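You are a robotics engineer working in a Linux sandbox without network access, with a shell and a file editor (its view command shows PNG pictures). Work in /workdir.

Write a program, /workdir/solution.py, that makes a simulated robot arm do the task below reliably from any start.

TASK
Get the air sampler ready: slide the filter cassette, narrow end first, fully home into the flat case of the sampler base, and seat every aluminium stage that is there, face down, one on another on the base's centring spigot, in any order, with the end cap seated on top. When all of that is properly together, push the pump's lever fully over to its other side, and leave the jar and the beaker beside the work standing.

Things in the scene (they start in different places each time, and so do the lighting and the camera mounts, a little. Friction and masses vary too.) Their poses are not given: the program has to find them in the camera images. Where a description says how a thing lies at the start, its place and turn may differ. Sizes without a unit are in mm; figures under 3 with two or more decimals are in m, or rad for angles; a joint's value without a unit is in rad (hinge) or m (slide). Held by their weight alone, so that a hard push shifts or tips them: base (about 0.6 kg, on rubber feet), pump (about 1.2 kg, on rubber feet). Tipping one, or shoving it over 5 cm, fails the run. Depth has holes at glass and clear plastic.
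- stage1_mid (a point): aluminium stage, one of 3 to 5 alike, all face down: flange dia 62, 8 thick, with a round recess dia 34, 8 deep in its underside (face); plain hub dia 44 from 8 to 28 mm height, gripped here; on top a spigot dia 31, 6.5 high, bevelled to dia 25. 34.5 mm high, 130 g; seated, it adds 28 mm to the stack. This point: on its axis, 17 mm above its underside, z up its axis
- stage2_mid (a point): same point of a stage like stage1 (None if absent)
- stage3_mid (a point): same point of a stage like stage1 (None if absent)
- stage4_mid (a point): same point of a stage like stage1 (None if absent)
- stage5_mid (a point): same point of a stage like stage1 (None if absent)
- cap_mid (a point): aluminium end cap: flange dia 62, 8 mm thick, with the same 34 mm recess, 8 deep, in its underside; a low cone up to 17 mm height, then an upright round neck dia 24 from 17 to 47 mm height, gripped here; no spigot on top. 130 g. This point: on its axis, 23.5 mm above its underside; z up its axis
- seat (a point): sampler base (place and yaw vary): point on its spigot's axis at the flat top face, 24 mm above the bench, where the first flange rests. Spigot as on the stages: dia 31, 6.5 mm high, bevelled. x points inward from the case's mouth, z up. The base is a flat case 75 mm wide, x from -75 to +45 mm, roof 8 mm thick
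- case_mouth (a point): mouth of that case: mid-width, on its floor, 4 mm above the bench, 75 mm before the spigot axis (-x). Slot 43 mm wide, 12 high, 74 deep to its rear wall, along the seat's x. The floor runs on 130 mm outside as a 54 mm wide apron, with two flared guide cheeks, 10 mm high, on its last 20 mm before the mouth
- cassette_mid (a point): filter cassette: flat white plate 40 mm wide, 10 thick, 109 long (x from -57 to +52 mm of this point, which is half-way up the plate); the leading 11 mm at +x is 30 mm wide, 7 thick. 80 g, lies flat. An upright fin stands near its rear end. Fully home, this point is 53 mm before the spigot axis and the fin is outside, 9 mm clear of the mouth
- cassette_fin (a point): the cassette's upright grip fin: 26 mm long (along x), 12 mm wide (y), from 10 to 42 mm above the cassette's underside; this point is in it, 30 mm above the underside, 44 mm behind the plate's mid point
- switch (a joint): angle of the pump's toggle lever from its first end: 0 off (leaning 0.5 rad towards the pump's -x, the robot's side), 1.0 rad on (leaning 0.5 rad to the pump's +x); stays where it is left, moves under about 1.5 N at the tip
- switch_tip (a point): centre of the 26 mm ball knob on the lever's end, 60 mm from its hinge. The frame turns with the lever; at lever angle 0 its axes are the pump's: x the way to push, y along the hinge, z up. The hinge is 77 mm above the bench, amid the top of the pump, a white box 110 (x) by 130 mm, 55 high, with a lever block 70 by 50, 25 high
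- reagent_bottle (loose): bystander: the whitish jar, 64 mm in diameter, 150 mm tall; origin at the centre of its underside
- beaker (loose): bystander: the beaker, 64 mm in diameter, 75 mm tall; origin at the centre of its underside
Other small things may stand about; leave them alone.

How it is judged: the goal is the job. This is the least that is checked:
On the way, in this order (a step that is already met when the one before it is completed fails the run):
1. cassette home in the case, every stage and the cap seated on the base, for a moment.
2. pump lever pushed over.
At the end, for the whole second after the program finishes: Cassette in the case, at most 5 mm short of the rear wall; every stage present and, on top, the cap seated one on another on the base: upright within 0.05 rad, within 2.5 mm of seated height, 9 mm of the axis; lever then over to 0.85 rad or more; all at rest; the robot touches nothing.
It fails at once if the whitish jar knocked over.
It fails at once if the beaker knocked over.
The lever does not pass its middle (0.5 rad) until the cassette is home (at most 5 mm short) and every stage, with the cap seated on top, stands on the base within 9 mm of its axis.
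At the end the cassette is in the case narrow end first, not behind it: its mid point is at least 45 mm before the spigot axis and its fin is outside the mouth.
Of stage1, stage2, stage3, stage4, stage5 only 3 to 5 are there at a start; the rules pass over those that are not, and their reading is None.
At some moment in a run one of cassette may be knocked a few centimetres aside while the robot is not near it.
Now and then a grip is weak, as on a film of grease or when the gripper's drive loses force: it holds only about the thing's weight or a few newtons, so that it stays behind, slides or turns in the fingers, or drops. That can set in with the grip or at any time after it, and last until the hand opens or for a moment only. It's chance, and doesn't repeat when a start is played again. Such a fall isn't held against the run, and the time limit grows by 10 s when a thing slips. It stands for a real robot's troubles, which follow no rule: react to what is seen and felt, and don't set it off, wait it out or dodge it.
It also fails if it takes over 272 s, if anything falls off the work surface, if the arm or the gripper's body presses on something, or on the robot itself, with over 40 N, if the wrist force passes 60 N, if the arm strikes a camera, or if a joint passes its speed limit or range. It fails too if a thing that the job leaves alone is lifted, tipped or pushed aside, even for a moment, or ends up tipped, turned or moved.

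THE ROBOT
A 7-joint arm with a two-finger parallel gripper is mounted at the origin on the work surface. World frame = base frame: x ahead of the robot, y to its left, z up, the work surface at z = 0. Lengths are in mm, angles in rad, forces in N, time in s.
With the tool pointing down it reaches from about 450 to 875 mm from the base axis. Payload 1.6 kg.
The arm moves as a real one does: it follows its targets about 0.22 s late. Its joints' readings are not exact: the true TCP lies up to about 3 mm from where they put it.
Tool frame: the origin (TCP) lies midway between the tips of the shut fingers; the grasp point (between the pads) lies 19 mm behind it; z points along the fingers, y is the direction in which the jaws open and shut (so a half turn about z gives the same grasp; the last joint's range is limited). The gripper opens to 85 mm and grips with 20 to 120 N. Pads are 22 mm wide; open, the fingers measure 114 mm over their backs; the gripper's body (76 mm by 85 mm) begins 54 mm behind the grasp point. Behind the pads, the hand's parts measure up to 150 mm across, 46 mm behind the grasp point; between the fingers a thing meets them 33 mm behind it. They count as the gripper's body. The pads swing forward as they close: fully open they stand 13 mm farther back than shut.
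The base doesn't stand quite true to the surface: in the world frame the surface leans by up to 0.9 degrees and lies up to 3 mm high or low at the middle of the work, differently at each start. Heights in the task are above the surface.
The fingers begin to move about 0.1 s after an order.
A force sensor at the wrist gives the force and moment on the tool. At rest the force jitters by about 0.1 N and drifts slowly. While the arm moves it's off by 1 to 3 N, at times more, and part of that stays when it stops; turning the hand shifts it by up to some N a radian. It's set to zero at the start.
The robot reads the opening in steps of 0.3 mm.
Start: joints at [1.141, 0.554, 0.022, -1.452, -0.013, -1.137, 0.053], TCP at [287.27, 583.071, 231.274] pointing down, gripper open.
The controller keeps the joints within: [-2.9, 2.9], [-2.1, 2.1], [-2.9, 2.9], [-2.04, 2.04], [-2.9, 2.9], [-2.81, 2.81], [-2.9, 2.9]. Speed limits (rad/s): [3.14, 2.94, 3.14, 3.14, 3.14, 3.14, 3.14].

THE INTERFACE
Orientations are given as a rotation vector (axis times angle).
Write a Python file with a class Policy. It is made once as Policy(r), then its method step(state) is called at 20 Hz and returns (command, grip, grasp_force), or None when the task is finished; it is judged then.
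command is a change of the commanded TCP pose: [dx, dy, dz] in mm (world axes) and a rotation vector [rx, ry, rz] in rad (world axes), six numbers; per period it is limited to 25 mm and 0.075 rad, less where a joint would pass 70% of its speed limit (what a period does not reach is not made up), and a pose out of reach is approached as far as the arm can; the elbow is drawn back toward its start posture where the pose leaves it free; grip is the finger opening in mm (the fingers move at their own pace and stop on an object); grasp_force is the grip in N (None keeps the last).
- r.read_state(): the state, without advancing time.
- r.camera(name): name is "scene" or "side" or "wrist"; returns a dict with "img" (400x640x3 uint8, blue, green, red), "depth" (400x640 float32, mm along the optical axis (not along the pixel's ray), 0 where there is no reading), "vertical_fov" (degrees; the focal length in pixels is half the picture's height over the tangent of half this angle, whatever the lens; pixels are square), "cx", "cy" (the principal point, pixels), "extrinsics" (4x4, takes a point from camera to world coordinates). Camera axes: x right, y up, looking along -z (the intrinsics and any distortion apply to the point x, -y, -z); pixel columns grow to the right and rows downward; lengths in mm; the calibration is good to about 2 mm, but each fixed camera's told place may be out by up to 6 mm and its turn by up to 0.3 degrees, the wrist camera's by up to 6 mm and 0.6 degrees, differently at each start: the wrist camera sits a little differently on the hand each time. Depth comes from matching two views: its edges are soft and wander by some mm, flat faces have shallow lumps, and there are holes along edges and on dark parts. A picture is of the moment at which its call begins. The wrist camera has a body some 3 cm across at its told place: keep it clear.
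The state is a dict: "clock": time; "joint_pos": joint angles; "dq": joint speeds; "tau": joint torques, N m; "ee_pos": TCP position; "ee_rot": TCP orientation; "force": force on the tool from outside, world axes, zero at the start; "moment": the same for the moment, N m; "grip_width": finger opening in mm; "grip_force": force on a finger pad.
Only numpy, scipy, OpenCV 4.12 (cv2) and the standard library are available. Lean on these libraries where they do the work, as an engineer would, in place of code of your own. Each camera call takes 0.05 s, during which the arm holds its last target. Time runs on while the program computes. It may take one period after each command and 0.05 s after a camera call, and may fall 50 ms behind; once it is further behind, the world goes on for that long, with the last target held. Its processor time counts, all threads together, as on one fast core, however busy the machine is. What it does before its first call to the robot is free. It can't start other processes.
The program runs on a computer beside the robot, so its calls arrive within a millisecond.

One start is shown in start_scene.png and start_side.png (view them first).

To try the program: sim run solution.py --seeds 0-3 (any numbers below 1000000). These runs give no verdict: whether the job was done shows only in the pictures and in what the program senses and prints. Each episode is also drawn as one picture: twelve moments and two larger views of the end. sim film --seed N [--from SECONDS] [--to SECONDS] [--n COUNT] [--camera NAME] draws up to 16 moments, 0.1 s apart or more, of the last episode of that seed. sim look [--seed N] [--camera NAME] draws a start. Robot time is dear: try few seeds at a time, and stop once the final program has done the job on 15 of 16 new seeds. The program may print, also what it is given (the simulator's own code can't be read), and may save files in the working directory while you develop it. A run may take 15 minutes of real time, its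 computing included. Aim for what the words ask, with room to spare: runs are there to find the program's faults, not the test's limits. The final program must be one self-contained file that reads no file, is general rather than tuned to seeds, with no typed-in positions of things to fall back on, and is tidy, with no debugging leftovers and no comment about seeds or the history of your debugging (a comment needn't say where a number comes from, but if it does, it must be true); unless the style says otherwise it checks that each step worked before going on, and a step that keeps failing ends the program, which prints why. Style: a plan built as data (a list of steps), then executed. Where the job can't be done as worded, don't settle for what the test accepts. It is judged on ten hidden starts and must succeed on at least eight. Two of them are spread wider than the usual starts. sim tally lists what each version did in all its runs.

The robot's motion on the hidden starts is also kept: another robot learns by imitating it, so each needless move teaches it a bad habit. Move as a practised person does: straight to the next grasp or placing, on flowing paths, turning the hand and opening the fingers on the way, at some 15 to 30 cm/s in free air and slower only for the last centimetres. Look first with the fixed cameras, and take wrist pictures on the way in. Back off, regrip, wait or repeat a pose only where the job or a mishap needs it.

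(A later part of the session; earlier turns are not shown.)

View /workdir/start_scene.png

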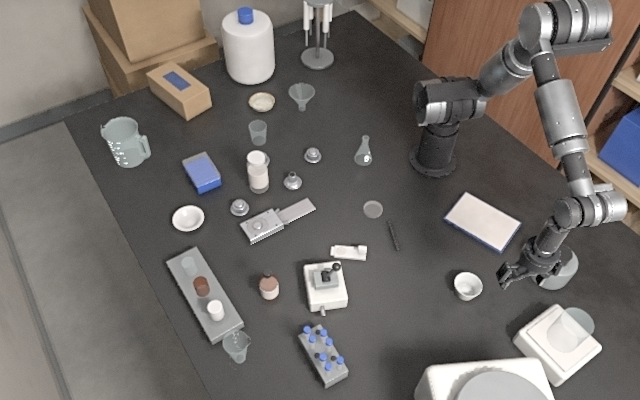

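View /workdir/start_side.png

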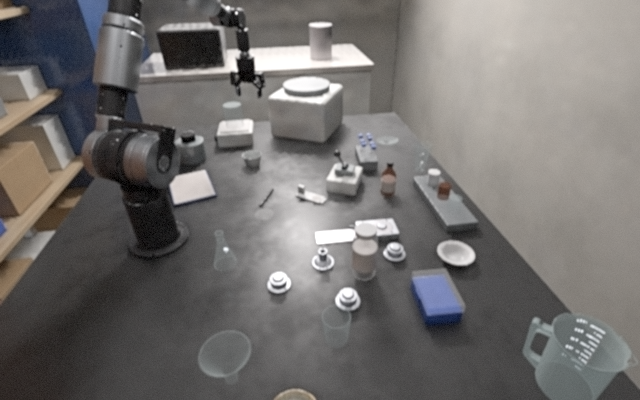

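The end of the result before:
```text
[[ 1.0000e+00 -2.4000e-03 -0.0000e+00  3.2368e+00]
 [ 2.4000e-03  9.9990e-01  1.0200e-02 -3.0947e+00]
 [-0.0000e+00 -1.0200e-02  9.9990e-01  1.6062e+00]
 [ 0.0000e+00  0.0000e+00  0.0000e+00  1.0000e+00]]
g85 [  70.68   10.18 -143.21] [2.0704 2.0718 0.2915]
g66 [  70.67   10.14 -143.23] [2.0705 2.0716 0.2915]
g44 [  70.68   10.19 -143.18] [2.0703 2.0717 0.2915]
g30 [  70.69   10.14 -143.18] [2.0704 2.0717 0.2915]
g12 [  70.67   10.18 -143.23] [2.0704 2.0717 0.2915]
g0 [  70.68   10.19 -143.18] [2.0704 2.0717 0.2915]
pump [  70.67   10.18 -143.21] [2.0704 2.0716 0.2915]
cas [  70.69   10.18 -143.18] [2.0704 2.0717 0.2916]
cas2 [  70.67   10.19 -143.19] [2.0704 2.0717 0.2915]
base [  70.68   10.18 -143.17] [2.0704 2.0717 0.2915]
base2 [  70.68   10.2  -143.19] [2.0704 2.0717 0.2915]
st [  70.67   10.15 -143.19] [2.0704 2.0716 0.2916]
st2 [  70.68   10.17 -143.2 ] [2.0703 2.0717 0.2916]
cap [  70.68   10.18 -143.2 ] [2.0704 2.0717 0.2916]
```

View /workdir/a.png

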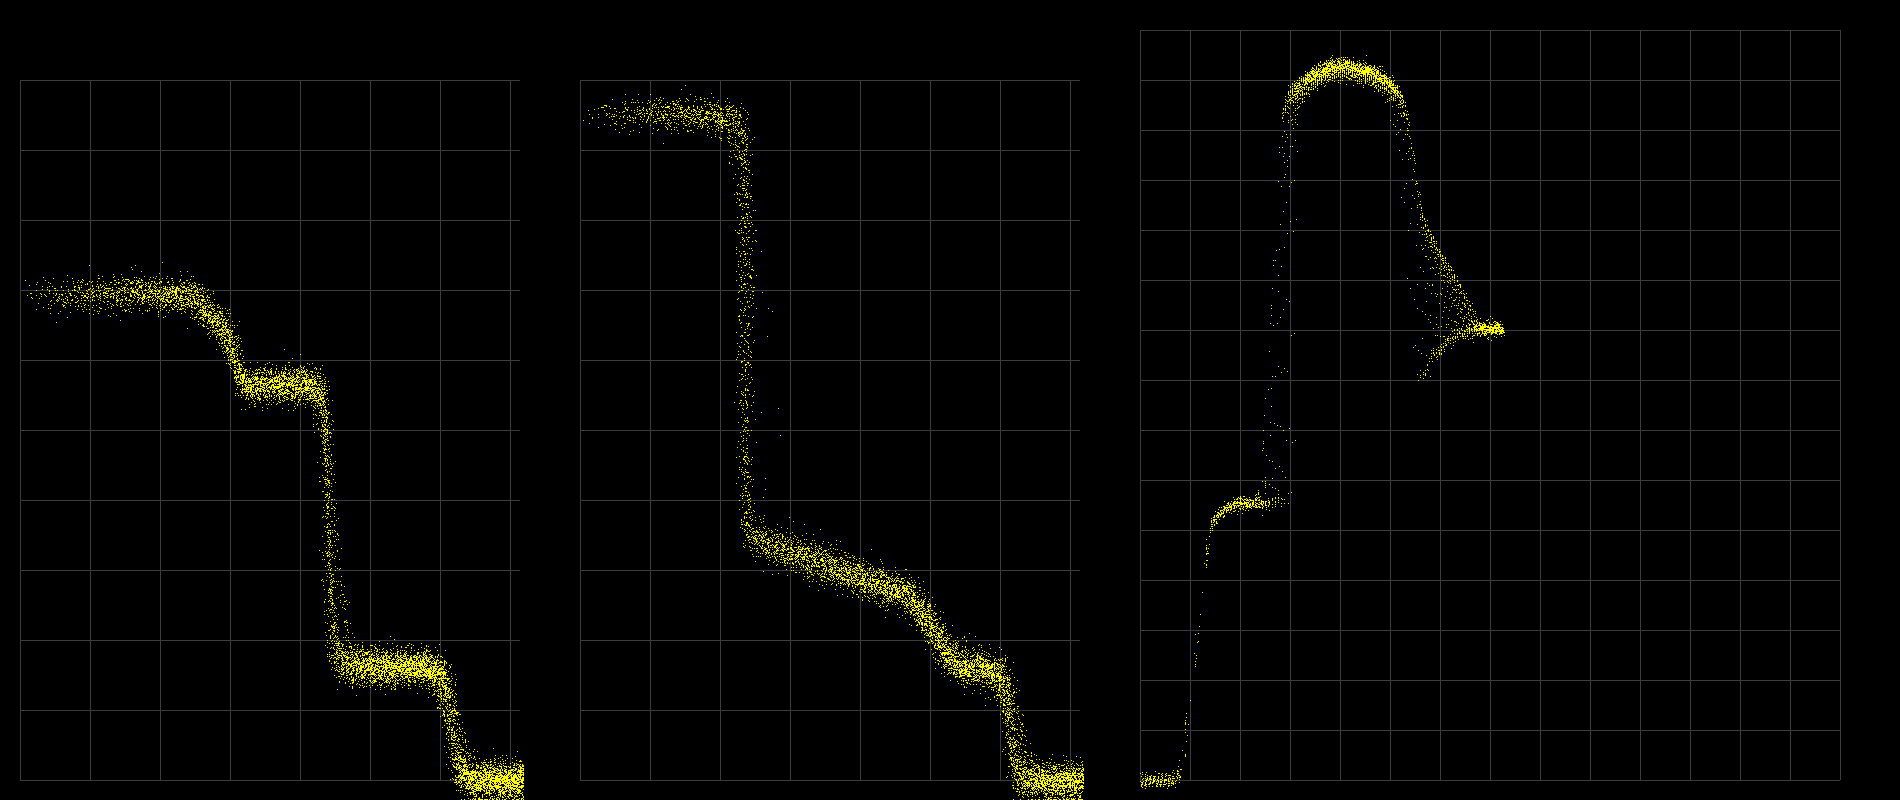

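```bash
cd /workdir; cat > solution.py <<'E'
"""Gets the air sampler ready: cassette in, stages and cap stacked, pump switched on.

The fixed cameras give the layout and a map of what stands in the way; the wrist camera
refines each pose on the way in and checks each result. The plan is a list of steps.

Lengths are in mm. Poses are 4x4 matrices in the bench frame: the world frame, levelled so
that the work surface is z = 0. A hand pose is also written as six numbers `q`:
x, y, z, yaw, pitch, roll, where zero angles mean fingers down and camera towards +x.
"""
import itertools
from collections import deque, namedtuple
from dataclasses import dataclass

import cv2
import numpy as np
from scipy.spatial.transform import Rotation

cv2.setNumThreads(1)


class Mishap(Exception):
    """A step did not work out; it may be tried again."""


# ---------------------------------------------------------------- geometry

FINGERS_DOWN = np.diag([1.0, -1.0, -1.0, 1.0])
RISE = np.array([0, 0, 1.0, 0, 0, 0])


def pose(xyz=(0, 0, 0), yaw=0.0, rotvec=None):
    T = np.eye(4)
    T[:3, :3] = cv2.Rodrigues(np.array((0, 0, yaw) if rotvec is None else rotvec, float))[0]
    T[:3, 3] = xyz
    return T


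def apply(T, points):
    return np.asarray(points) @ T[:3, :3].T + T[:3, 3]


def inv(T):
    return np.linalg.inv(T)


def rotvec_of(T):
    return Rotation.from_matrix(T[:3, :3]).as_rotvec()


def yaw_of(T):
    return np.arctan2(T[1, 0], T[0, 0])


def tilt_of(T):
    return np.arccos(np.clip(T[2, 2], -1, 1))


def wrap(angle):
    return (angle + np.pi) % (2 * np.pi) - np.pi


def apart(A, B):
    """Horizontal distance between two poses."""
    return np.hypot(*(A[:2, 3] - B[:2, 3]))


def with_yaw(T, yaw):
    """T turned about its own z axis to the given heading."""
    return T @ pose(yaw=yaw - yaw_of(T))


def blend(A, B, share):
    """The pose a share of the way from A to B."""
    step = inv(A) @ B
    return A @ pose(share * step[:3, 3], rotvec=share * rotvec_of(step))


def hand_rotation(q):
    return Rotation.from_euler("ZYX", q[..., 3:]).as_matrix()


def hand_pose(q):
    T = pose(q[:3])
    T[:3, :3] = hand_rotation(q)
    return T @ FINGERS_DOWN


def hand_q(T, near_yaw):
    yaw, pitch, roll = Rotation.from_matrix((T @ FINGERS_DOWN)[:3, :3]).as_euler("ZYX")
    return np.r_[T[:3, 3], near_yaw + wrap(yaw - near_yaw), pitch, roll]


# ---------------------------------------------------------------- shapes

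def box(p, x0, x1, half_width, top):
    """Signed distance to a block that rises from below to the height `top`."""
    q = np.stack([np.maximum(x0 - p[0], p[0] - x1), abs(p[1]) - half_width, p[2] - top])
    return np.linalg.norm(np.maximum(q, 0), axis=0) + np.minimum(q.max(0), 0)


def cylinder(p, radius, top):
    return box((np.hypot(p[0], p[1]), 0 * p[0], p[2]), -99, radius, 99, top)


def cone(p, radius, top, top_radius, slope):
    flank = np.sin(slope) * (np.hypot(p[0], p[1]) - top_radius) + np.cos(slope) * (p[2] - top)
    return np.maximum(cylinder(p, radius, top), flank)


def stage_solids(p):
    return cylinder(p, 30.7, 8), cylinder(p, 21.8, 28), cone(p, 15.4, 34.5, 12.5, 0.8)


def cap_solids(p):
    return cylinder(p, 30.7, 8), cone(p, 25, 17, 12, 0.3), cylinder(p, 11.8, 47)


def base_solids(p):
    x, y = p[0] + 75, abs(p[1]) - 24.5
    cheeks = box((0.95 * x - 0.31 * y, 0.31 * x + 0.95 * y, p[2]), -20, 0, 2.5, 14)
    return box(p, -75, 45, 37.5, 24), box(p, -205, -70, 27, 4), cone(p, 15.4, 30.5, 12.5, 0.8), cheeks


def cassette_solids(p):
    return box(p, -13, 85, 20, 10), box(p, 0, 96, 15, 7), box(p, -13, 13, 6, 42)


def pump_solids(p):
    return box(p, -55, 55, 65, 55), box(p, -35, 35, 25, 80)


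class Shape:
    """A thing standing on the bench, as a table of distances to the visible surface, with normals.

    `level` and `anchor` are the height and the x of the face by which it is first spotted,
    `face` is about a quarter of that face's width.
    """

    def __init__(self, name, solids, low, high, level, face, anchor=0.0, is_round=False, cell=1.0):
        self.name, self.is_round, self.cell = name, is_round, cell
        self.level, self.face, self.anchor = level, face, anchor
        self.low, self.high = np.array(low + (0,), float), np.array(high, float)
        self.origin = self.low - 24
        grid = np.mgrid[tuple(slice(a, b + 24, cell) for a, b in zip(self.origin, self.high))].astype("f4")
        self.size = np.array(grid.shape[1:])
        solid = np.min(solids(grid), axis=0)
        distance = np.where(solid[..., [int(24 / cell)]] < 0, solid, np.minimum(solid, grid[2]))
        self.table = np.stack([distance, *np.gradient(distance, cell)], -1).reshape(-1, 4).astype("f4")

    def distance(self, points):
        """Signed distance and surface normal at points given in the thing's frame."""
        u = (points - self.origin) / self.cell
        i = np.clip(np.rint(u), 0, self.size - 1).astype(int)
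        row = self.table.take((i[..., 0] * self.size[1] + i[..., 1]) * self.size[2] + i[..., 2], axis=0)
        return row[..., 0] + self.cell * np.einsum("...i,...i", row[..., 1:], u - i), row[..., 1:]

    def contains(self, points, margin):
        return ((points > self.low - margin) & (points < self.high + margin)).all(-1)


# Origins are on the underside: on the axis, under the spigot, under the fin, under the hinge.
STAGE = Shape("stage", stage_solids, (-31, -31), (31, 31, 34.5), level=30, face=10, is_round=True)
CAP = Shape("cap", cap_solids, (-31, -31), (31, 31, 47), level=40, face=6, is_round=True)
BASE = Shape("base", base_solids, (-205, -38), (45, 38, 31), level=24, face=20, anchor=-15)
CASSETTE = Shape("cassette", cassette_solids, (-13, -20), (96, 20, 42), level=36, face=6)
CASSETTE_TAIL = Shape("cassette", cassette_solids, (-13, -20), (14, 20, 42), level=36, face=6)
PUMP = Shape("pump", pump_solids, (-55, -65), (55, 65, 80), level=78, face=14, cell=2.0)

SEAT_HEIGHT, STAGE_PITCH = 24.0, 28.0
FLOOR_HEIGHT, FIN_HOME, FIN_ENTRY = 4.0, -97.0, -184.0     # in the base's frame
HINGE_HEIGHT, LEVER_LENGTH, KNOB_RADIUS, LEVER_LEAN = 77.0, 60.0, 13.0, 0.5

# Width between the pads, opening for the approach, TCP height over the underside, force.
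Grip = namedtuple("Grip", "width opening height force")
GRIPS = {STAGE: Grip(44, 59, 9.5, 60), CAP: Grip(24, 42, 20.5, 60), CASSETTE: Grip(12, 34, 16, 80)}


@dataclass(eq=False)
class Part:
    shape: Shape
    pose: np.ndarray


def knob_centre(lean):
    """In the pump's frame."""
    return np.array([LEVER_LENGTH * np.sin(lean), 0, HINGE_HEIGHT + LEVER_LENGTH * np.cos(lean)])


# ---------------------------------------------------------------- seeing

Fit = namedtuple("Fit", "pose quality area")     # share of the relief explained; mm^2 of it
GOOD_FIT = 0.8


class Grid:
    """Cells covering the bench in front of the robot."""
    cell, x0, y0, nx, ny = 4.0, 100.0, -760.0, 220, 380

    @classmethod
    def index(cls, points):
        i = np.rint((points[..., :2] - (cls.x0, cls.y0)) / cls.cell).astype(int)
        return np.clip(i[..., 1], 0, cls.ny - 1), np.clip(i[..., 0], 0, cls.nx - 1)


class View:
    """One depth picture, and the fitting of shapes to it."""

    def __init__(self, shot, camera, noise):
        self.depth, self.camera, self.noise = shot["depth"], camera, noise
        self.focal = self.depth.shape[0] / 2 / np.tan(np.radians(shot["vertical_fov"]) / 2)
        self.K = np.array([[self.focal, 0, -shot["cx"]], [0, -self.focal, -shot["cy"]], [0, 0, -1]])
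        self.heights = None
        self.hidden = []     # boxes (frame, low, high) whose points are left out of fits

    def points(self, rows=slice(None), cols=slice(None)):
        """Bench coordinates of a window of pixels, and which of them have a reading."""
        depth = self.depth[rows, cols]
        v, u = np.arange(self.depth.shape[0], dtype="f4")[rows], np.arange(self.depth.shape[1], dtype="f4")[cols]
        M = (self.camera[:3, :3] @ inv(self.K)).astype("f4")
        rays = u[None, :, None] * M[:, 0] + (v[:, None, None] * M[:, 1] + M[:, 2])
        return rays * depth[..., None] + self.camera[:3, 3].astype("f4"), depth > 0

    def project(self, points):
        q = apply(inv(self.camera), points) @ self.K.T
        return q[..., :2] / np.maximum(q[..., 2:], 1)

    def bench(self):
        """Pose of the work surface as this picture has it, in the middle of what it shows."""
        P, ok = self.points(slice(0, None, 6), slice(0, None, 6))
        P = P[ok & (abs(P[..., 2]) < 25) & (P[..., 0] > Grid.x0) & (np.hypot(P[..., 0], P[..., 1]) < 900)]
        middle = P[:, :2].mean(0)
        A = np.c_[P[:, :2] - middle, np.ones(len(P))]
        plane = np.array([0, 0, np.median(P[:, 2])])
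        for tolerance in (10, 6, 4, 2.5 * self.noise, 2.5 * self.noise):
            near = abs(A @ plane - P[:, 2]) < tolerance
            plane = np.linalg.lstsq(A[near], P[near, 2], rcond=None)[0]
        return pose((*middle, plane[2]), rotvec=(plane[1], -plane[0], 0))

    def level(self):
        """Shifts the camera so that the work surface it sees is z = 0."""
        found = self.bench()
        self.camera = pose((*found[:2, 3], 0)) @ inv(found) @ self.camera

    def slice(self, z, grow=1):
        """For each grid cell, the height of what is seen along the ray through it at height z."""
        if self.heights is None:
            P, ok = self.points()
            self.heights = np.where(ok, P[..., 2], 999).astype("f4")
        cells = np.array([[Grid.cell, 0, Grid.x0], [0, Grid.cell, Grid.y0], [0, 0, z], [0, 0, 1]])
        return cv2.warpPerspective(cv2.dilate(self.heights, np.ones((grow, grow))),
                                   self.K @ (inv(self.camera) @ cells)[:3], (Grid.nx, Grid.ny),
                                   flags=cv2.INTER_NEAREST | cv2.WARP_INVERSE_MAP, borderValue=999)

    def around(self, T, low, high, count):
        """About `count` points within a box of the frame T, and the area each stands for."""
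        uv = np.clip(self.project(apply(T, list(itertools.product(*zip(low, high))))), 0, self.depth.shape[::-1])
        (u0, v0), (u1, v1) = uv.min(0).astype(int), uv.max(0).astype(int)
        stride = max(1, int(np.sqrt((u1 - u0) * (v1 - v0) / count / 1.5)))
        P, ok = self.points(slice(v0, v1, stride), slice(u0, u1, stride))
        P = P[ok]
        for k, (frame, a, b) in enumerate([(T, low, high)] + self.hidden):
            local = apply(inv(frame), P)
            P = P[((local > a) & (local < b)).all(1) == (k == 0)]
        return P, (stride * np.linalg.norm(T[:3, 3] - self.camera[:3, 3]) / self.focal) ** 2

    def fit(self, shape, T, slack, free_tilt=False, aloft=False, count=3000):
        """Pulls the shape on to the points near the pose T, which may be out by `slack`.

        A thing `aloft` does not stand on the bench, so only points above its underside count.
        """
        low, high = shape.low - slack - 6, shape.high + slack + 6
        P, area = self.around(T, (*low[:2], 3 - slack / 2) if aloft else low, high, count)
        if len(P) < 40:
            return Fit(T, 0.0, 0.0)
        free = [0, 1, 2] + [3, 4] * free_tilt + [5] * (not shape.is_round)
        damping = np.diag(np.array([1, 1, 1, 900, 900, 900])[free] * 0.3)
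        for scale in np.geomspace(max(slack / 2, 3 * self.noise), 1.5 * self.noise, 8 + int(slack / 2)):
            local = apply(inv(T), P)
            d, normal = shape.distance(local)
            weight = 1 / (1 + (d / scale) ** 2) ** 2 * (local[:, 2] > 2 if aloft else 1)
            J = np.c_[normal, np.cross(local, normal)][:, free]
            step = np.zeros(6)
            step[free] = 1.4 * np.linalg.solve((J.T * weight) @ J + damping, (J.T * weight) @ d)
            T = T @ pose(step[:3], rotvec=step[3:])
        local = apply(inv(T), P)
        local = local[shape.contains(local, 6) & ((local[:, 2] > 2) | (not aloft))]
        relief, left = self.misfit(local[:, 2]).sum(), self.misfit(shape.distance(local)[0]).sum()
        return Fit(T, max(relief - left, 0) / max(relief, 1), (relief - left) * area)

    def misfit(self, d):
        return np.clip(abs(d) / self.noise / 1.5 - 1, 0, 3) / 3

    def headings(self, shape, spot):
        """The two poses about a spotted face that explain the most."""
        reach = max(shape.high[0] - shape.anchor, shape.anchor - shape.low[0], shape.high[1]) + 10
        P, _ = self.around(spot, (-reach, -reach, -15), (reach, reach, shape.high[2] + 10), 900)
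        poses = np.array([spot @ pose(yaw=a) @ pose((-shape.anchor, 0, 0)) for a in np.arange(32) * np.pi / 16])
        local = (P - poses[:, None, :3, 3]) @ poses[:, :3, :3]
        gain = (np.minimum(abs(P[:, 2]), 12) - np.minimum(abs(shape.distance(local)[0]), 12))
        best = poses[np.argmax((gain * shape.contains(local, 5)).sum(1))]
        return [best, best @ pose(yaw=np.pi / 2)] if shape is PUMP else [best]

    def find(self, shape):
        """Good fits of the shape wherever a free-standing face of its size and height shows."""
        seen, blur = self.slice(shape.level), shape.face / Grid.cell
        face = cv2.GaussianBlur((abs(seen - shape.level) < 9).astype("f4"), (0, 0), blur)
        _, _, stats, centres = cv2.connectedComponentsWithStats((face > 0.1 + shape.face / 38).astype("u1"))
        fits = []
        for centre, extent in zip(centres[1:], stats[1:, 2:4].max(1) * Grid.cell):
            spot = pose((*(centre * Grid.cell + (Grid.x0, Grid.y0)), 0))
            if extent < 7 * shape.face + 10 and 330 < np.hypot(*spot[:2, 3]) < 900:
                for T in [spot] if shape.is_round else self.headings(shape, spot):
                    fits.append(self.fit(shape, T, 10, count=700))
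        return [fit for fit in fits if fit.quality > GOOD_FIT - 0.05 and fit.area > 500]

    def lever_angle(self, pump):
        """The lever's angle from its off end, or None if the knob is not to be seen."""
        P, _ = self.around(pump, (-55, -16, 120), (55, 16, 155), 3000)
        leans = np.arange(-0.65, 0.65, 0.01)
        d = np.linalg.norm(apply(inv(pump), P) - np.array([knob_centre(a) for a in leans])[:, None], axis=2)
        votes = np.exp(-(d - KNOB_RADIUS) ** 2 / 4).sum(1)
        return leans[np.argmax(votes)] + LEVER_LEAN if votes.max() > 25 else None


def mode(values, guess, span=9.0):
    """The most frequent value near a guess."""
    counts, edges = np.histogram(values, np.arange(guess - span, guess + span, 0.2))
    x = edges[np.argmax(np.convolve(counts, np.ones(4), "same"))]
    for _ in range(3):
        x = values[abs(values - x) < 0.6].mean()
    return x


def true_mount(shot, told_mount, width):
    """The wrist camera's pose on the hand, from where it sees the upper front corners of the open pads."""
    front, top = 11.0, -51.0
    P, ok = View(shot, told_mount, 0.6).points()
    P = P[ok & (shot["depth"] < 170)]
    corners = []
    for side in (-1, 1):
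        pad = P[(abs(P[:, 2] - top - 19) < 9) & (P[:, 1] * side > 30)]
        y = mode(pad[:, 1], side * width / 2)
        x = mode(pad[abs((pad[:, 1] - y) * side - 3.5) < 2.5, 0], front)
        z = mode(P[(abs((P[:, 1] - y) * side - 3.5) < 2.5) & (abs(P[:, 0] - x + 4) < 3), 2], top)
        corners.append(np.array([x, y, z]))
    middle, across = (corners[0] + corners[1]) / 2, (corners[1] - corners[0]) / width
    return pose((front, 0, top), rotvec=(-across[2], 0, across[0])) @ pose(-middle) @ told_mount


def recognise(views, shapes):
    """Which of the shapes stand where, by all views together: (part, its pose in each view), surest first."""
    found = []
    for shape in shapes:
        for fit in [fit for view in views for fit in view.find(shape)]:
            if any(p.shape is shape and apart(p.pose, fit.pose) < 20 and quality > 0.9 for quality, p, _ in found):
                continue
            fits = [view.fit(shape, fit.pose, 14, count=700) for view in views]
            weights = np.array([max(f.area, 0) / max(f.quality, 0.3) for f in fits]) + 1
            quality = np.average([f.quality for f in fits], weights=weights)
            poses = [f.pose if f.quality > GOOD_FIT and f.area > 500 else None for f in fits]
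            seen = [T for T in poses if T is not None]
            if seen and quality > GOOD_FIT + 0.03:
                found.append((quality, Part(shape, blend(seen[0], seen[-1], 0.5)), poses))
    things = []
    for _, part, poses in sorted(found, key=lambda f: (f[1].shape not in (BASE, PUMP), -f[0])):
        taken = any(other.shape.contains(apply(inv(other.pose), part.pose[:3, 3] + (0, 0, 5)), 10)
                    or (other.shape is part.shape and part.shape is not STAGE) for other, _ in things)
        if not taken:
            things.append((part, poses))
    return things


# ---------------------------------------------------------------- keeping clear

class Clutter:
    """Whatever stands on the bench besides the work: all space that no fixed camera sees through."""
    levels = np.arange(12, 270, 10)

    def __init__(self, views, work):
        cells = np.stack(np.meshgrid(Grid.x0 + Grid.cell * np.arange(Grid.nx),
                                     Grid.y0 + Grid.cell * np.arange(Grid.ny), [5.0]), -1)[:, :, 0]
        ours = np.any([p.shape.contains(apply(inv(p.pose), cells), 14) for p in work], axis=0)
        standing = np.ones(ours.shape, bool)
        self.distance = []
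        for z in self.levels:
            standing &= np.all([view.slice(z, grow=2) > z - 3 for view in views], axis=0)
            blocked = cv2.morphologyEx((standing & ~(ours & (z < 62))).astype("u1"), cv2.MORPH_OPEN, np.ones((3, 3)))
            self.distance.append(np.minimum(cv2.distanceTransform(1 - blocked, cv2.DIST_L2, 5) * Grid.cell, 999))
        self.distance = np.array(self.distance)
        self.offset = np.zeros(3)     # where the wrist camera finds things, less where the fixed ones do

    def gap(self, points):
        """Horizontal distance to the nearest thing that comes within 15 mm of the points' height."""
        level = np.clip((points[..., 2] - 15 - self.levels[0]) // 10, 0, len(self.levels) - 1).astype(int)
        return self.distance[(level, *Grid.index(points - self.offset))]


def hand_columns(opening):
    """The hand as upright cylinders: x, y and height of the lower end over the TCP, radius."""
    finger, knuckle = opening / 2 + 7, 43 + opening / 7
    return np.array([(0, finger, 0, 13), (0, -finger, 0, 13), (0, knuckle, 42, 22), (0, -knuckle, 42, 22),
                     (0, 0, 55, 30), (0, 0, 70, 50), (71, -10, 120, 28)])


def part_columns(part):
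    """A part as upright cylinders in the bench frame: x, y and height of the top, radius."""
    columns = {CASSETTE: [(0, 0, 42, 15), (5, 0, 10, 27), (42, 0, 10, 27), (76, 0, 10, 25)],
               BASE: [(-45, 0, 24, 44), (15, 0, 24, 44), (0, 0, 30.5, 16)],
               PUMP: [(-29, 0, 143, 18), (29, 0, 143, 18)],
               STAGE: [(0, 0, 8, 31), (0, 0, 34.5, 22)], CAP: [(0, 0, 15, 31), (0, 0, 47, 12)]}[part.shape]
    columns = np.array(columns, float)
    return np.c_[apply(part.pose, columns[:, :3]), columns[:, 3]]


def wrist_reach(q):
    """Distance from shoulder to wrist. Below some 490 mm the elbow has to swing out, below 385 mm nothing helps."""
    return np.linalg.norm(q[..., :3] + 308.5 * hand_rotation(q)[..., 2] - (0, 0, 281), axis=-1)


def last_joint(q):
    """About what the last joint reads with the hand at q."""
    return np.arctan2(q[..., 1], q[..., 0]) - q[..., 3] - np.clip((470 - wrist_reach(q)) / 80, 0, 1)


# ---------------------------------------------------------------- moving

PERIOD, RAMP = 0.05, 0.35
SPEED, CLIMB, TURN = 260.0, 190.0, 1.25


def duration(distance, speed):
    cruise = abs(distance) / speed
    return max(cruise + RAMP if cruise > RAMP else 2 * np.sqrt(cruise * RAMP), 0.1)


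class Stroke(namedtuple("Stroke", "start span delta")):
    """A smooth change of q. Strokes that overlap in time add up to a flowing path."""

    @property
    def end(self):
        return self.start + self.span

    def at(self, t):
        ramp = min(RAMP, self.span / 2)

        def covered(x):
            return np.where(x < ramp, (x - ramp / np.pi * np.sin(np.pi * x / ramp)) / 2, x - ramp / 2) * (x > 0)

        t = np.clip(np.asarray(t, float) - self.start, 0, self.span)
        return ((covered(t) - covered(t - self.span + ramp)) / (self.span - ramp))[..., None] * self.delta


class Arm:
    """Turns strokes into commands, and makes up for what the arm falls short of them."""
    DELAY, LAG = 0.125, 0.112     # its response: a dead time and a first-order lag

    def __init__(self, state, levelling):
        self.levelling = levelling
        self.q = np.zeros(6)
        self.read(state)
        self.anchor, self.sent, self.strokes = self.q.copy(), self.q.copy(), []
        self.recent = deque(maxlen=20)
        self.bias = np.zeros(6)
        self.in_contact = False
        self.time, self.behind, self.last_clock = 0.0, 0.0, None
        self.opening, self.grip_force = 85.0, 40.0

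    def read(self, state):
        self.clock, self.width, self.pad_force = state["clock"], state["grip_width"], state["grip_force"]
        self.tool = self.levelling @ pose(state["ee_pos"], rotvec=state["ee_rot"])
        self.q = hand_q(self.tool, self.q[3])
        self.force = self.levelling[:3, :3] @ state["force"]

    def path(self, t, extra=()):
        return self.anchor + sum((s.at(t) for s in [*self.strokes, *extra]), np.zeros(np.shape(t) + (6,)))

    @property
    def goal(self):
        return self.path(np.inf)

    @property
    def time_left(self):
        return max([s.end - self.time for s in self.strokes] + [0.0])

    def move(self, goal, span, delay=0.0):
        self.strokes.append(Stroke(self.time + delay, span, goal - self.goal))

    def stop(self, here=False):
        """Drops the running strokes; `here` also takes back what the arm still lags behind them."""
        self.anchor, self.strokes = self.q.copy() if here else self.path(self.time), []

    def command(self):
        elapsed = PERIOD if self.last_clock is None else self.clock - self.last_clock
        self.last_clock = self.clock
        advance = min(elapsed + self.behind, 1.25 * PERIOD)
        self.behind = min(elapsed + self.behind - advance, 2 * PERIOD)
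        self.time += advance
        self.anchor = self.anchor + sum(s.delta for s in self.strokes if s.end <= self.time)
        self.strokes = [s for s in self.strokes if s.end > self.time]
        if not self.in_contact:
            due = self.sent - sum(step * np.exp(-max(self.clock - t - self.DELAY, 0) / self.LAG) for t, step in self.recent)
            self.bias += 0.14 * (self.q - due - self.bias)
        step = self.path(self.time) - self.bias - self.sent
        step /= max(1, np.linalg.norm(step[:3]) / 22, np.linalg.norm(step[3:]) / 0.072)
        before, after = (inv(self.levelling) @ hand_pose(q) for q in (self.sent, self.sent + step))
        self.sent = self.sent + step
        self.recent.append((self.clock, step))
        return np.r_[after[:3, 3] - before[:3, 3], rotvec_of(after @ inv(before))], self.opening, self.grip_force


# ---------------------------------------------------------------- the job

Step = namedtuple("Step", "name action part")
TRIES = 5


class Policy:
    """Actions are generators that yield once per control period."""

    def __init__(self, robot):
        self.robot = robot
        self.arm = None
        self.held, self.in_hand = None, None     # the part being carried, and its pose in the tool frame
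        self.stack = []
        self.run = self.execute()

    def step(self, state):
        if self.arm:
            self.arm.read(state)
        try:
            next(self.run)
        except StopIteration:
            return None
        return self.arm.command()

    def plan(self):
        stages = sorted((p for p in self.loose if p.shape is STAGE), key=lambda p: apart(p.pose, self.base.pose))
        return [Step("slide the cassette home", self.load_cassette, self.cassette),
                *(Step(f"seat stage {k + 1} of {len(stages)}", self.seat, p) for k, p in enumerate(stages)),
                Step("seat the cap", self.seat, next(p for p in self.loose if p.shape is CAP)),
                Step("push the lever over", self.push_lever, self.pump)]

    def execute(self):
        try:
            self.survey()
        except Mishap as trouble:
            print(f"Stopping: {trouble}.")
            return
        for step in self.plan():
            for attempt in range(TRIES):
                try:
                    if attempt:
                        yield from self.recover(step.part)
                    yield from step.action(step.part)
                    print(f"{self.arm.clock:.1f} s: {step.name}: done")
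                    break
                except Mishap as trouble:
                    print(f"{self.arm.clock:.1f} s: {step.name}: {trouble}")
            else:
                print(f"Stopping: could not {step.name} in {TRIES} tries.")
                self.arm.stop()
                return
        yield from self.settle()

    # ---- looking

    def fixed_views(self, levelling):
        shots = [self.robot.camera(name) for name in ("scene", "side")]
        return [View({**s, "depth": cv2.medianBlur(s["depth"], 3)}, levelling @ s["extrinsics"], 2.0) for s in shots]

    def survey(self):
        """Calibrates the wrist camera, finds the bench and the work, and maps the rest."""
        state, shot = self.robot.read_state(), self.robot.camera("wrist")
        tool = pose(state["ee_pos"], rotvec=state["ee_rot"])
        self.told_mount = inv(tool) @ shot["extrinsics"]
        self.mount = true_mount(shot, self.told_mount, state["grip_width"])
        self.wrist_shot = shot
        views = self.fixed_views(np.eye(4))
        lean = np.mean([rotvec_of(view.bench()) for view in views], axis=0)
        spot = View(shot, tool @ self.mount, 0.6).bench()[:3, 3]
        levelling = pose((*spot[:2], 0)) @ inv(pose(spot, rotvec=lean))
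        self.arm = Arm(state, levelling)
        for view in views:
            view.camera = levelling @ view.camera
            view.level()

        things = recognise(views, (BASE, PUMP, CASSETTE, STAGE, CAP))
        for shape, least in ((BASE, 1), (PUMP, 1), (CASSETTE, 1), (CAP, 1), (STAGE, 3)):
            if sum(part.shape is shape for part, _ in things) < least:
                raise Mishap(f"a {shape.name} is not to be seen")
        shift = np.median([(b - a)[:2, 3] for _, (a, b) in things if a is not None and b is not None], axis=0) / 2
        for view, sign in zip(views, (1, -1)):
            view.camera, view.heights = pose((*(sign * shift), 0)) @ view.camera, None
        for part, (a, b) in things:
            part.pose[:2, 3] += shift * (int(b is None) - int(a is None))
            part.pose[2, 3] = 0

        parts = [part for part, _ in things]
        self.base, self.pump, self.cassette = (next(p for p in parts if p.shape is s) for s in (BASE, PUMP, CASSETTE))
        if self.pump.pose[:2, 0] @ self.pump.pose[:2, 3] < 0:
            self.pump.pose = self.pump.pose @ pose(yaw=np.pi)
        self.loose = [p for p in parts if p.shape.is_round]
        self.clutter = Clutter(views, [p for p in parts if p is not self.pump])
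        self.base_as_surveyed, self.base_evidence = self.base.pose, 0.0

    def look(self):
        """A wrist picture, with the fingers left out; also the tool pose at that moment."""
        shot = self.robot.camera("wrist")
        tool = self.arm.levelling @ shot["extrinsics"] @ inv(self.told_mount)
        view = View(shot, tool @ self.mount, 0.6)
        inner = self.arm.width / 2 - 1
        view.hidden = [(tool, (-13, inner, -60), (13, inner + 18, 2)), (tool, (-13, -inner - 18, -60), (13, -inner, 2)),
                       (tool, (-30, -80, -200), (30, 80, -36))]
        return view, tool

    def in_sight(self, point, within):
        """Whether the wrist camera has a near and free view of the point."""
        camera = View(self.wrist_shot, self.arm.tool @ self.mount, 0.6)
        u, v = camera.project(point)
        return 90 < u < 550 and 60 < v < 240 and np.linalg.norm(point - self.arm.tool[:3, 3]) < within

    def locate(self, part, view, slack):
        """Updates the pose of a part that is about to be gripped. False if the picture does not show it."""
        shape, aloft = part.shape, part.pose[2, 3] > 12
        if shape is CASSETTE and self.in_slot(part.pose):
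            shape, aloft = CASSETTE_TAIL, True
        fit = view.fit(shape, part.pose, slack, free_tilt=aloft or not shape.is_round, aloft=aloft)
        if fit.quality < GOOD_FIT or fit.area < (300 if shape is CASSETTE_TAIL else 1200):
            others = [p for p in self.loose + self.stack if p is not part]
            fits = [f for f in view.find(part.shape) if all(apart(f.pose, p.pose) > 45 for p in others)]
            if not fits:
                return False
            fit = min(fits, key=lambda f: apart(f.pose, part.pose))
            fit = view.fit(part.shape, fit.pose, 4, free_tilt=not shape.is_round)
        part.pose = fit.pose
        return fit.quality > GOOD_FIT

    def locate_base(self, view, cassette):
        """Refines the base's pose by what the picture shows of it, and with it the surveyed layout."""
        view.hidden = view.hidden + [(cassette, CASSETTE.low - (3, 3, -1.5), CASSETTE.high + (3, 3, 1.5))]
        fit = view.fit(BASE, self.base.pose, 4 if self.base_evidence else 14, free_tilt=True, count=5000)
        view.hidden = view.hidden[:-1]
        if fit.quality < 0.7 or fit.area < 1200:
            return False
        self.base_evidence = self.base_evidence / 3 + fit.area
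        self.base.pose = blend(self.base.pose, fit.pose, fit.area / self.base_evidence)
        return True

    def check_grip(self, view, tool):
        """Measures how the held part sits in the fingers."""
        part = self.held
        fit = view.fit(part.shape, tool @ self.in_hand, 4, free_tilt=True, aloft=True)
        if fit.quality < GOOD_FIT or fit.area < 500:
            fit = view.fit(part.shape, tool @ self.in_hand, 20, free_tilt=True, aloft=True)
        in_hand = inv(tool) @ fit.pose
        if fit.quality < GOOD_FIT - 0.1 or fit.area < 500 or tilt_of(inv(self.as_gripped) @ in_hand) > 0.15:
            raise Mishap(f"the {part.shape.name} has slipped in the fingers")
        self.in_hand = in_hand

    def in_slot(self, cassette):
        """Whether the cassette's nose is past the mouth."""
        T = inv(self.base.pose) @ cassette
        return -168 < T[0, 3] < FIN_HOME + 8 and abs(T[1, 3]) < 10 and T[2, 3] < 10 and abs(yaw_of(T)) < 0.2

    def seat_pose(self):
        """Where the underside of the next part belongs."""
        if not self.stack:
            return self.base.pose @ pose((0, 0, SEAT_HEIGHT))
        T = self.base.pose.copy()
        T[:3, 3] = self.stack[-1].pose[:3, 3]
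        return T @ pose((0, 0, STAGE_PITCH))

    # ---- choosing grasps and paths

    def clearance(self, q, opening, load=None, ignoring=()):
        """Least horizontal gap between the hand, with its load, and everything else, for each row of q."""
        columns = hand_columns(opening)
        if load is not None:
            columns = np.r_[columns, load]
        ends = q[:, None, :3] + columns[:, :3] @ hand_rotation(q).transpose(0, 2, 1)
        ends[..., 2] -= columns[:, 3] * abs(np.sin(q[:, 4:5])) * (np.arange(len(columns)) < 7)
        work = [self.base, self.pump, self.cassette] + self.loose + self.stack
        things = np.concatenate([part_columns(p) for p in work if p is not self.held and p not in ignoring])
        gaps = np.linalg.norm(ends[:, :, None, :2] - things[:, :2], axis=-1) - things[:, 3]
        gaps = np.where(ends[:, :, None, 2] < things[:, 2] + 8, gaps, 999).min(-1)
        return (np.minimum(gaps, self.clutter.gap(ends) - 6) - columns[:, 3]).min(1)

    def load_columns(self):
        if not self.held:
            return None
        columns = part_columns(Part(self.held.shape, np.eye(4))) * (1, 1, 0, 1)
        return np.c_[apply(FINGERS_DOWN @ self.in_hand, columns[:, :3]), columns[:, 3]]

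    def grasp_q(self, shape, T, yaw, pitch):
        """The hand pose that grips a part lying at T."""
        if shape.is_round:
            T = with_yaw(T, yaw)
        tcp = (-12 * np.sin(pitch), 0, GRIPS[shape].height + 6 * abs(np.sin(pitch)))
        return hand_q(T @ pose(tcp, rotvec=(0, pitch, 0)) @ FINGERS_DOWN, yaw)

    def awkwardness(self, q, opening, ignoring):
        """What speaks against each hand pose: little room, a cramped arm, the last joint near its end."""
        return (np.maximum(30 - self.clearance(q, opening, ignoring=ignoring), 0) ** 2 / 100
                + np.maximum(480 - wrist_reach(q), 0) ** 4 / 60 ** 4
                + np.maximum(abs(last_joint(q) - 0.15) - 2.3, 0) ** 2 * 3)

    def choose_round_grasp(self, part):
        """Hand yaw at the part, yaw at the stack, and pitch: with room to spare and little turning."""
        now, grip = self.arm.goal[3], GRIPS[part.shape]
        yaws = now + np.arange(-20, 21) * 0.15
        options = []
        for pitch in (0, 0.15, 0.3):
            costs = []
            for T in (part.pose, self.seat_pose()):
                q = np.array([(*T[:2, 3], T[2, 3] + grip.height, yaw, pitch, 0) for yaw in yaws])
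                costs.append(self.awkwardness(q, grip.opening, [part, self.base] + self.stack))
            total = (costs[0] + 0.5 * abs(yaws - now))[:, None] + costs[1] + 0.5 * abs(yaws[:, None] - yaws) + 12 * pitch
            i, j = np.unravel_index(np.argmin(total), total.shape)
            options.append((total[i, j], yaws[i], yaws[j], pitch))
        return min(options)[1:]

    def choose_fin_grasp(self, T):
        """Hand yaw and pitch for the cassette lying at T, such that the arm also reaches the apron."""
        entry = T if self.in_slot(T) else self.base.pose @ pose((FIN_ENTRY, 0, FLOOR_HEIGHT))
        pitches = np.arange(-0.2, 0.41, 0.05)
        there = np.array([self.grasp_q(CASSETTE, entry, yaw_of(entry), pitch) for pitch in pitches])
        ignoring, opening = [self.cassette, self.base], GRIPS[CASSETTE].opening
        options = []
        for yaw in yaw_of(T) + 2 * np.pi * np.arange(-1, 2):
            here = np.array([self.grasp_q(CASSETTE, T, yaw, pitch) for pitch in pitches])
            costs = self.awkwardness(here, opening, ignoring) + self.awkwardness(there, opening, ignoring) + 2 * abs(pitches)
            options += zip(costs, itertools.repeat(yaw), pitches)
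        return min(options)[1:]

    def routes(self, goal, leave_z):
        """Ways to the goal as (cost, strokes), the stroke across first: lift, cross with some bow, descend."""
        arm = self.arm
        start, now = arm.goal, arm.time
        across = (goal - start) * (1 - RISE)
        length = np.linalg.norm(across[:2])
        outward = np.r_[(start + goal)[:2] / np.linalg.norm((start + goal)[:2]), 0, 0, 0, 0]
        side = np.r_[-across[1], across[0], 0, 0, 0, 0] / max(length, 1)
        bows = [0 * side] + [d * size for d in (side, -side, outward) for size in (35, 70, 110)]
        for extra in (0, 15, 30, 50, 75, 100, 130, 165, 200):
            apex = max(start[2], goal[2], leave_z) + extra
            lift = Stroke(now, duration(apex - start[2], CLIMB), (apex - start[2]) * RISE)
            fall = duration(apex - goal[2], CLIMB)
            times = now + np.arange(0, max(lift.span, arm.time_left) + PERIOD, PERIOD / 2)
            z = arm.path(times, [lift])[:, 2]
            for bow, wait, late in itertools.product(bows, (0, 0.45, 0.85), (0, 0.4, 0.8)):
                begin = times[np.argmax(z >= leave_z + wait * (apex - leave_z) - 4)]
                size = np.linalg.norm(bow)
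                span = max(duration(np.hypot(length, 2.3 * size), SPEED), duration(np.linalg.norm(across[3:]), TURN))
                descend = max(begin + span - (1 - late) * fall, lift.end - RAMP)
                strokes = [Stroke(begin, span, across), lift, Stroke(descend, fall, (goal[2] - apex) * RISE),
                           Stroke(begin, span / 2, bow), Stroke(begin + span / 2, span / 2, -bow)]
                yield max(begin + span, descend + fall) - now + extra / 300 + size / 250, strokes

    def travel(self, goal, leave_z):
        """Sets off on the quickest clear way to the goal, going sideways only above `leave_z`."""
        arm, load = self.arm, self.load_columns()
        opening = arm.width if self.held else arm.opening
        ends = np.array([arm.goal, goal])
        ends[0, 2] = max(ends[0, 2], leave_z)
        room, reach = self.clearance(ends, opening, load), min(440, wrist_reach(ends).min() - 5)
        best = (np.inf, None)
        for cost, strokes in itertools.islice(sorted(self.routes(goal, leave_z), key=lambda r: r[0]), 400):
            if cost >= best[0]:
                break
            q = arm.path(strokes[0].start + strokes[0].span * np.linspace(0.1, 0.92, 20), strokes)
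            wanted = np.minimum(18, (room + 0.25 * np.linalg.norm(q[:, None, :2] - ends[:, :2], axis=-1)).min(1)) - 2
            cost += np.maximum(wanted - self.clearance(q, opening, load), 0).max() / 3
            cost += max(reach - wrist_reach(q).min(), 0) / 25
            if self.held:     # nothing is carried over tall things if there is a way round
                cost += np.clip(45 - self.clutter.gap(q[:, :3] * (1, 1, 0) + (0, 0, 80)).min(), 0, 30) / 30
            best = min(best, (cost, strokes), key=lambda b: b[0])
        arm.strokes += best[1]

    # ---- small actions

    def tick(self):
        """One period, watching the grip and the wrist force."""
        yield
        if self.held and self.arm.width < GRIPS[self.held.shape].width - 3:
            raise Mishap(f"the {self.held.shape.name} has slipped out of the grip")
        if abs(self.arm.force[2]) > 25 or np.linalg.norm(self.arm.force) > 35:
            if self.arm.strokes and not self.arm.in_contact:
                self.arm.stop(here=True)
                raise Mishap("the hand has run into something")

    def until_left(self, seconds):
        while self.arm.time_left > seconds:
            yield from self.tick()

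    def settle(self, within=1.0):
        """Waits until the arm has caught up with its strokes."""
        yield from self.until_left(0)
        for _ in range(24):
            if np.linalg.norm(self.arm.q[:3] - self.arm.goal[:3]) < within:
                break
            yield from self.tick()

    def feel_along(self, direction, limit, within=0.5):
        """Follows the strokes to their end. Stops early, and says so, if pushed back harder than `limit`."""
        arm = self.arm
        before, patience = deque([arm.force], maxlen=12), 12
        while patience and (arm.time_left or (arm.goal - arm.q)[:3] @ direction > within):
            yield from self.tick()
            if (np.median(before, axis=0) - arm.force) @ direction > limit:
                arm.stop(here=True)
                return True
            before.append(arm.force)
            patience -= not arm.time_left
        return False

    def pick(self, part, choose):
        """Goes to the part, aiming by wrist pictures on the way, and grips it. `choose` gives yaw and pitch."""
        arm, grip = self.arm, GRIPS[part.shape]
        hover = (part.shape.high[2] - grip.height + 14) * RISE
        arm.opening = grip.opening
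        for _ in range(3):
            yaw, pitch = choose()
            aimed = self.grasp_q(part.shape, part.pose, yaw, pitch)
            self.travel(aimed + hover, self.leave_z)
            self.leave_z = 0
            middle = apply(part.pose, (part.shape.low + part.shape.high) / 2)
            while arm.time_left > 0.5 and not self.in_sight(middle, 190):
                yield from self.tick()
            early = arm.time_left > 0.5 and self.locate(part, self.look()[0], 14)
            goal = self.grasp_q(part.shape, part.pose, yaw, pitch)
            if np.linalg.norm((goal - aimed)[:2]) > 20 or abs(goal[3] - aimed[3]) > 0.25:
                continue
            arm.move(goal + hover, max(arm.time_left - 0.15, 0.3))
            yield from self.until_left(0.1 if early else 0)
            aimed = goal
            if not self.locate(part, self.look()[0], 5 if early else 14):
                yield from self.settle(3)
                if not self.locate(part, self.look()[0], 14):
                    raise Mishap(f"the {part.shape.name} is not where it was")
            goal = self.grasp_q(part.shape, part.pose, yaw, pitch)
            error = np.linalg.norm((goal - aimed)[:2]) + 40 * abs(goal[3] - aimed[3])
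            if error < 20:
                break
        else:
            raise Mishap(f"the {part.shape.name} does not stay in one place")
        arm.move(goal + hover, duration(error, 100))
        if error > 4:
            yield from self.until_left(0.1)
        arm.move(goal, duration(hover[2], 90))
        if (yield from self.feel_along(-RISE[:3], 8, within=2.5)):
            raise Mishap(f"the fingers have landed on something at the {part.shape.name}")
        arm.opening, arm.grip_force = 0, grip.force
        for _ in range(24):
            width = arm.width
            yield
            if width < grip.opening - 4 and abs(arm.width - width) < 0.2:
                break
        if abs(arm.width - grip.width) > 3:
            raise Mishap(f"the fingers have not closed properly on the {part.shape.name}")
        if part.shape.is_round:
            part.pose = with_yaw(part.pose, arm.q[3])
        self.held, self.picked_at = part, arm.goal
        self.in_hand = self.as_gripped = inv(arm.tool) @ part.pose

    def carrying_q(self, T, yaw):
        """The hand pose that brings the held part to T."""
        return hand_q(T @ inv(self.in_hand), yaw)

    def release(self):
        """Opens the hand and starts to lift it off the part. Returns a picture of the part as it was left."""
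        arm, part = self.arm, self.held
        grip = GRIPS[part.shape]
        part.pose, self.held = arm.tool @ self.in_hand, None
        arm.opening = grip.opening
        for _ in range(20):
            yield
            if arm.width > grip.width + 7:
                break
        arm.in_contact = False
        self.leave_z = part.pose[2, 3] + part.shape.high[2] + 12
        arm.move(arm.goal + (self.leave_z - arm.goal[2]) * RISE, duration(self.leave_z - arm.goal[2], CLIMB))
        yield from self.tick()
        yield from self.tick()
        return self.look()[0]

    # ---- the steps

    leave_z = 0.0

    def load_cassette(self, part):
        arm = self.arm

        def at(x, lift=0.4):
            return self.carrying_q(self.base.pose @ pose((x, 0, FLOOR_HEIGHT + lift)), yaw_of(self.base.pose))

        def measure():
            view, tool = self.look()
            self.check_grip(view, tool)
            return self.locate_base(view, tool @ self.in_hand)

        yield from self.pick(part, lambda: self.choose_fin_grasp(part.pose))
        if self.in_slot(part.pose):
            along = (inv(self.base.pose) @ part.pose)[0, 3]
        else:
            along, hover = FIN_ENTRY, 30
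            self.travel(at(along, hover), arm.goal[2] + 14)
            while arm.q[2] < self.picked_at[2] + 14 and arm.time_left > 0.6:
                yield from self.tick()
            self.check_grip(*self.look())
            while arm.time_left > 0.4 and not self.in_sight(apply(self.base.pose, (-150, 0, FLOOR_HEIGHT)), 170):
                yield from self.tick()
            measure()
            arm.move(at(along, hover), max(arm.time_left, 0.3))
            yield from self.until_left(0.05)
            if not measure():
                yield from self.settle()
                if not measure():
                    raise Mishap("the apron is not to be seen")
            arm.move(at(along, hover), 0.3)
            arm.move(at(along, 1.5), 0.7)
            if (yield from self.feel_along(-RISE[:3], 6, within=3)):
                raise Mishap("the cassette has landed on something")
            measure()
            arm.move(at(along), 0.25)
        inward = self.base.pose[:3, 0]
        arm.in_contact = True
        if along < -140:
            arm.move(at(-128), duration(-128 - along, 55))
            while arm.time_left > RAMP:
                yield from self.tick()
            measure()
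        arm.move(at(FIN_HOME + 0.3), 1.0)
        yield from self.feel_along(inward, 5)
        view = yield from self.release()
        self.locate_base(view, part.pose)
        fit = view.fit(CASSETTE_TAIL, part.pose, 6, aloft=True)
        part.pose = fit.pose
        short = FIN_HOME - (inv(self.base.pose) @ part.pose)[0, 3]
        if fit.quality < 0.7 or not self.in_slot(part.pose) or short > 2.5:
            raise Mishap("the cassette is not home")
        self.locate_base(self.look()[0], part.pose)
        self.clutter.offset = (self.base.pose - self.base_as_surveyed)[:3, 3] * (1, 1, 0)
        for other in self.loose + [self.pump]:
            other.pose = pose(self.clutter.offset) @ other.pose

    def seat(self, part):
        arm, hover = self.arm, 17 * RISE
        grasp = []

        def choose():
            grasp[:] = self.choose_round_grasp(part)
            return grasp[0], grasp[2]

        def seated():
            return self.carrying_q(with_yaw(self.seat_pose(), grasp[1]), grasp[1])

        yield from self.pick(part, choose)
        self.travel(seated() + hover, arm.goal[2] + 12)
        while arm.q[2] < self.picked_at[2] + 14 and arm.time_left > 0.6:
            yield from self.tick()
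        self.check_grip(*self.look())
        arm.move(seated() + hover, max(arm.time_left, 0.3))
        yield from self.until_left(0.1)
        self.check_grip(*self.look())
        error = np.linalg.norm((seated() + hover - arm.goal)[:3])
        arm.move(seated() + hover, 0.3)
        if error > 2:
            yield from self.until_left(0.1)
        arm.move(seated() - 0.2 * RISE, 0.85)
        yield from self.until_left(0.2)
        arm.in_contact = True
        yield from self.feel_along(-RISE[:3], 5)
        view = yield from self.release()
        fit = view.fit(part.shape, part.pose, 5, free_tilt=True, aloft=True)
        part.pose = fit.pose
        off = inv(self.seat_pose()) @ part.pose
        if fit.quality < GOOD_FIT or tilt_of(off) > 0.04 or abs(off[2, 3]) > 2 or np.hypot(*off[:2, 3]) > 4.5:
            raise Mishap(f"the {part.shape.name} is not seated")
        self.loose.remove(part)
        self.stack.append(part)

    def push_lever(self, pump):
        arm = self.arm

        def behind_knob(lean, gap):
            tip = (knob_centre(lean)[0] - KNOB_RADIUS - 11 - gap, 0, 121)
            return hand_q(pump.pose @ pose(tip) @ FINGERS_DOWN, yaw_of(pump.pose))

        def measure(slack):
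            view = self.look()[0]
            fit = view.fit(PUMP, pump.pose, slack, free_tilt=True, count=4000)
            if fit.quality > 0.6 and fit.area > 3000:
                pump.pose = fit.pose
                return view.lever_angle(pump.pose)
            return None

        hover = 35 * RISE
        self.travel(behind_knob(-LEVER_LEAN, 14) + hover, self.leave_z)
        while arm.time_left > 0.5 and not self.in_sight(apply(pump.pose, (0, 0, 55)), 220):
            yield from self.tick()
            if arm.q[2] > self.leave_z - 6 or apart(arm.tool, self.base.pose) > 50:
                arm.opening = 0
        arm.opening = 0
        measure(14)
        arm.move(behind_knob(-LEVER_LEAN, 14) + hover, max(arm.time_left, 0.3))
        yield from self.until_left(0.15)
        if measure(5) is None:
            raise Mishap("the knob is not to be seen")
        arm.move(behind_knob(-LEVER_LEAN, 8), 0.6)
        yield from self.until_left(0.2)
        arm.move(behind_knob(LEVER_LEAN, -0.5), 1.3)
        yield from self.until_left(0.6)
        arm.in_contact = True
        yield from self.feel_along(pump.pose[:3, 0], 5)
        arm.in_contact = False
        arm.move(behind_knob(LEVER_LEAN, 12), 0.4)
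        arm.move(arm.goal + hover, 0.55, delay=0.1)
        self.leave_z = arm.goal[2]
        yield from self.until_left(0)
        angle = measure(5)
        if angle is None or angle < 0.92:
            raise Mishap("the lever is not fully over")

    def recover(self, part):
        """Lets go, draws back, and finds the part again."""
        arm = self.arm
        arm.stop()
        arm.in_contact = False
        self.held = None
        arm.opening = GRIPS[part.shape].opening if part is not self.pump else 0
        for _ in range(6):
            yield
        arm.move(arm.goal + 40 * RISE, 0.6)
        yield from self.settle(3)
        self.leave_z = 0
E
cat > tail.py <<'E'

# ---- dev logging
import pickle, time as _time
_P=Policy
_fit=View.fit
_LOG={'steps':[],'shots':[],'ev':[]}
def _f(self,shape,T,slack,**k):
    r=_fit(self,shape,T,slack,**k)
    if self.noise<1 and k.get('count')!=700:
        d=inv(T)@r.pose
        _LOG['ev'].append('%.2f fit %s sl%d %s q%.2f a%d at %s yaw %.3f tilt %s d %s'%(_LOG.get('t',0),shape.name,slack,'A' if k.get('aloft') else '',r.quality,r.area,r.pose[:3,3].round(1),yaw_of(r.pose),r.pose[:2,2].round(3),(r.pose-T)[:3,3].round(1)))
    return r
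View.fit=_f
class _R:
    def __init__(s,r): s.r=r
    def read_state(s): return s.r.read_state()
    def camera(s,n):
        c=s.r.camera(n); _LOG['shots'].append((_LOG.get('t',0),n,c)); return c
class Policy(_P):
    def __init__(s,r): _P.__init__(s,_R(r))
    def step(s,st):
        _LOG['t']=st['clock'];t=_time.process_time()
        try: c=_P.step(s,st)
        except Exception:
            import traceback; traceback.print_exc(file=__import__('sys').stdout); c=None
        a=s.arm
        if a: _LOG['steps'].append(dict(st,q=a.q,des=a.path(a.time),bias=a.bias.copy(),op=a.opening,cpu=_time.process_time()-t,held=bool(s.held),ic=a.in_contact))
        if c is None:
            key='%d'%(_LOG['shots'][1][2]['extrinsics'][0,3]*1000)
            _LOG['lev']=a.levelling;_LOG['mount']=s.mount;_LOG['told']=s.told_mount
            pickle.dump(_LOG,open('/workdir/data/r%s.pkl'%key,'wb'));print('KEY',key)
        return c
E
cat > go.sh <<'E'
cd /workdir; cat solution.py tail.py > dev.py; sim run dev.py --seeds $1 > last.log; grep -v KEY last.log | grep -v "${2:-zzzz}"
python3 - <<'F'
import re,os
t=open('/workdir/last.log').read()
for b in re.split(r'(?m)^(?=seed \d+: )',t):
    m=re.match(r'seed (\d+):.*?KEY (\d+)',b,re.S)
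    if m: os.rename(f'/workdir/data/r{m[2]}.pkl',f'/workdir/data/run{m[1]}.pkl')
F
E
cat > t7.py <<'E'
import time,sys
from solution import *
from u import load
class R:
    def __init__(s,d): s.d=d
    def read_state(s): return s.d['state']
    def camera(s,n): return s.d[n]
ims=[]
for s in range(24):
    p=Policy(R(load(s)));t=time.process_time()
    try: p.survey()
    except Mishap as e: print(s,e);continue
    t=time.process_time()-t
    yaw,pitch=p.choose_fin_grasp(p.cassette.pose);q=p.grasp_q(CASSETTE,p.cassette.pose,yaw,pitch);e=p.base.pose@pose((FIN_ENTRY,0,4));q2=p.grasp_q(CASSETTE,e,0,pitch)
    t2=time.process_time();p.travel(q+40*RISE,0);t2=time.process_time()-t2
    print(s,'%.2f %.3f'%(t,t2),len(p.loose),'pumpyaw %.2f'%yaw_of(p.pump.pose),'cas yaw %.2f pitch %.2f reach %d %d j7 %.2f cl %d'%(yaw,pitch,wrist_reach(q),wrist_reach(q2),last_joint(q),p.clearance(q[None],34,ignoring=[p.cassette])[0]),end=' | ')
    p.arm.stop();p.arm.anchor=q2
    for a in p.loose:
        y,y2,pi=p.choose_round_grasp(a);ig=[a,p.base]
        print('%s %.1f %.1f %.2f c%d/%d'%(a.shape.name[0],y,y2,pi,p.clearance(p.grasp_q(a.shape,a.pose,y,pi)[None],59,ignoring=ig)[0],p.clearance(p.grasp_q(a.shape,p.seat_pose(),y2,pi)[None],59,ignoring=ig)[0]),end='; ')
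    print()
    H=(p.clutter.distance==0);H=(H*p.clutter.levels[:,None,None]).max(0)
    im=cv2.applyColorMap(np.clip(H*1.3,0,255).astype('u1'),cv2.COLORMAP_TURBO)
    for a in p.loose+[p.base,p.pump,p.cassette]:
        for c in part_columns(a): cv2.circle(im,(int((c[0]-Grid.x0)/4),int((c[1]-Grid.y0)/4)),int(c[3]/4),(255,255,255) if a.shape is not CAP else (0,0,255),1)
    im=np.ascontiguousarray(im.transpose(1,0,2)[::-1,::-1][:,30:-20]);cv2.putText(im,str(s),(5,20),0,.7,(255,255,255),2);ims.append(im)
cv2.imwrite('a.png',np.vstack([np.hstack(ims[i:i+4]) for i in range(0,len(ims)-3,4)]))
E
OMP_NUM_THREADS=1 python3 t7.py
```

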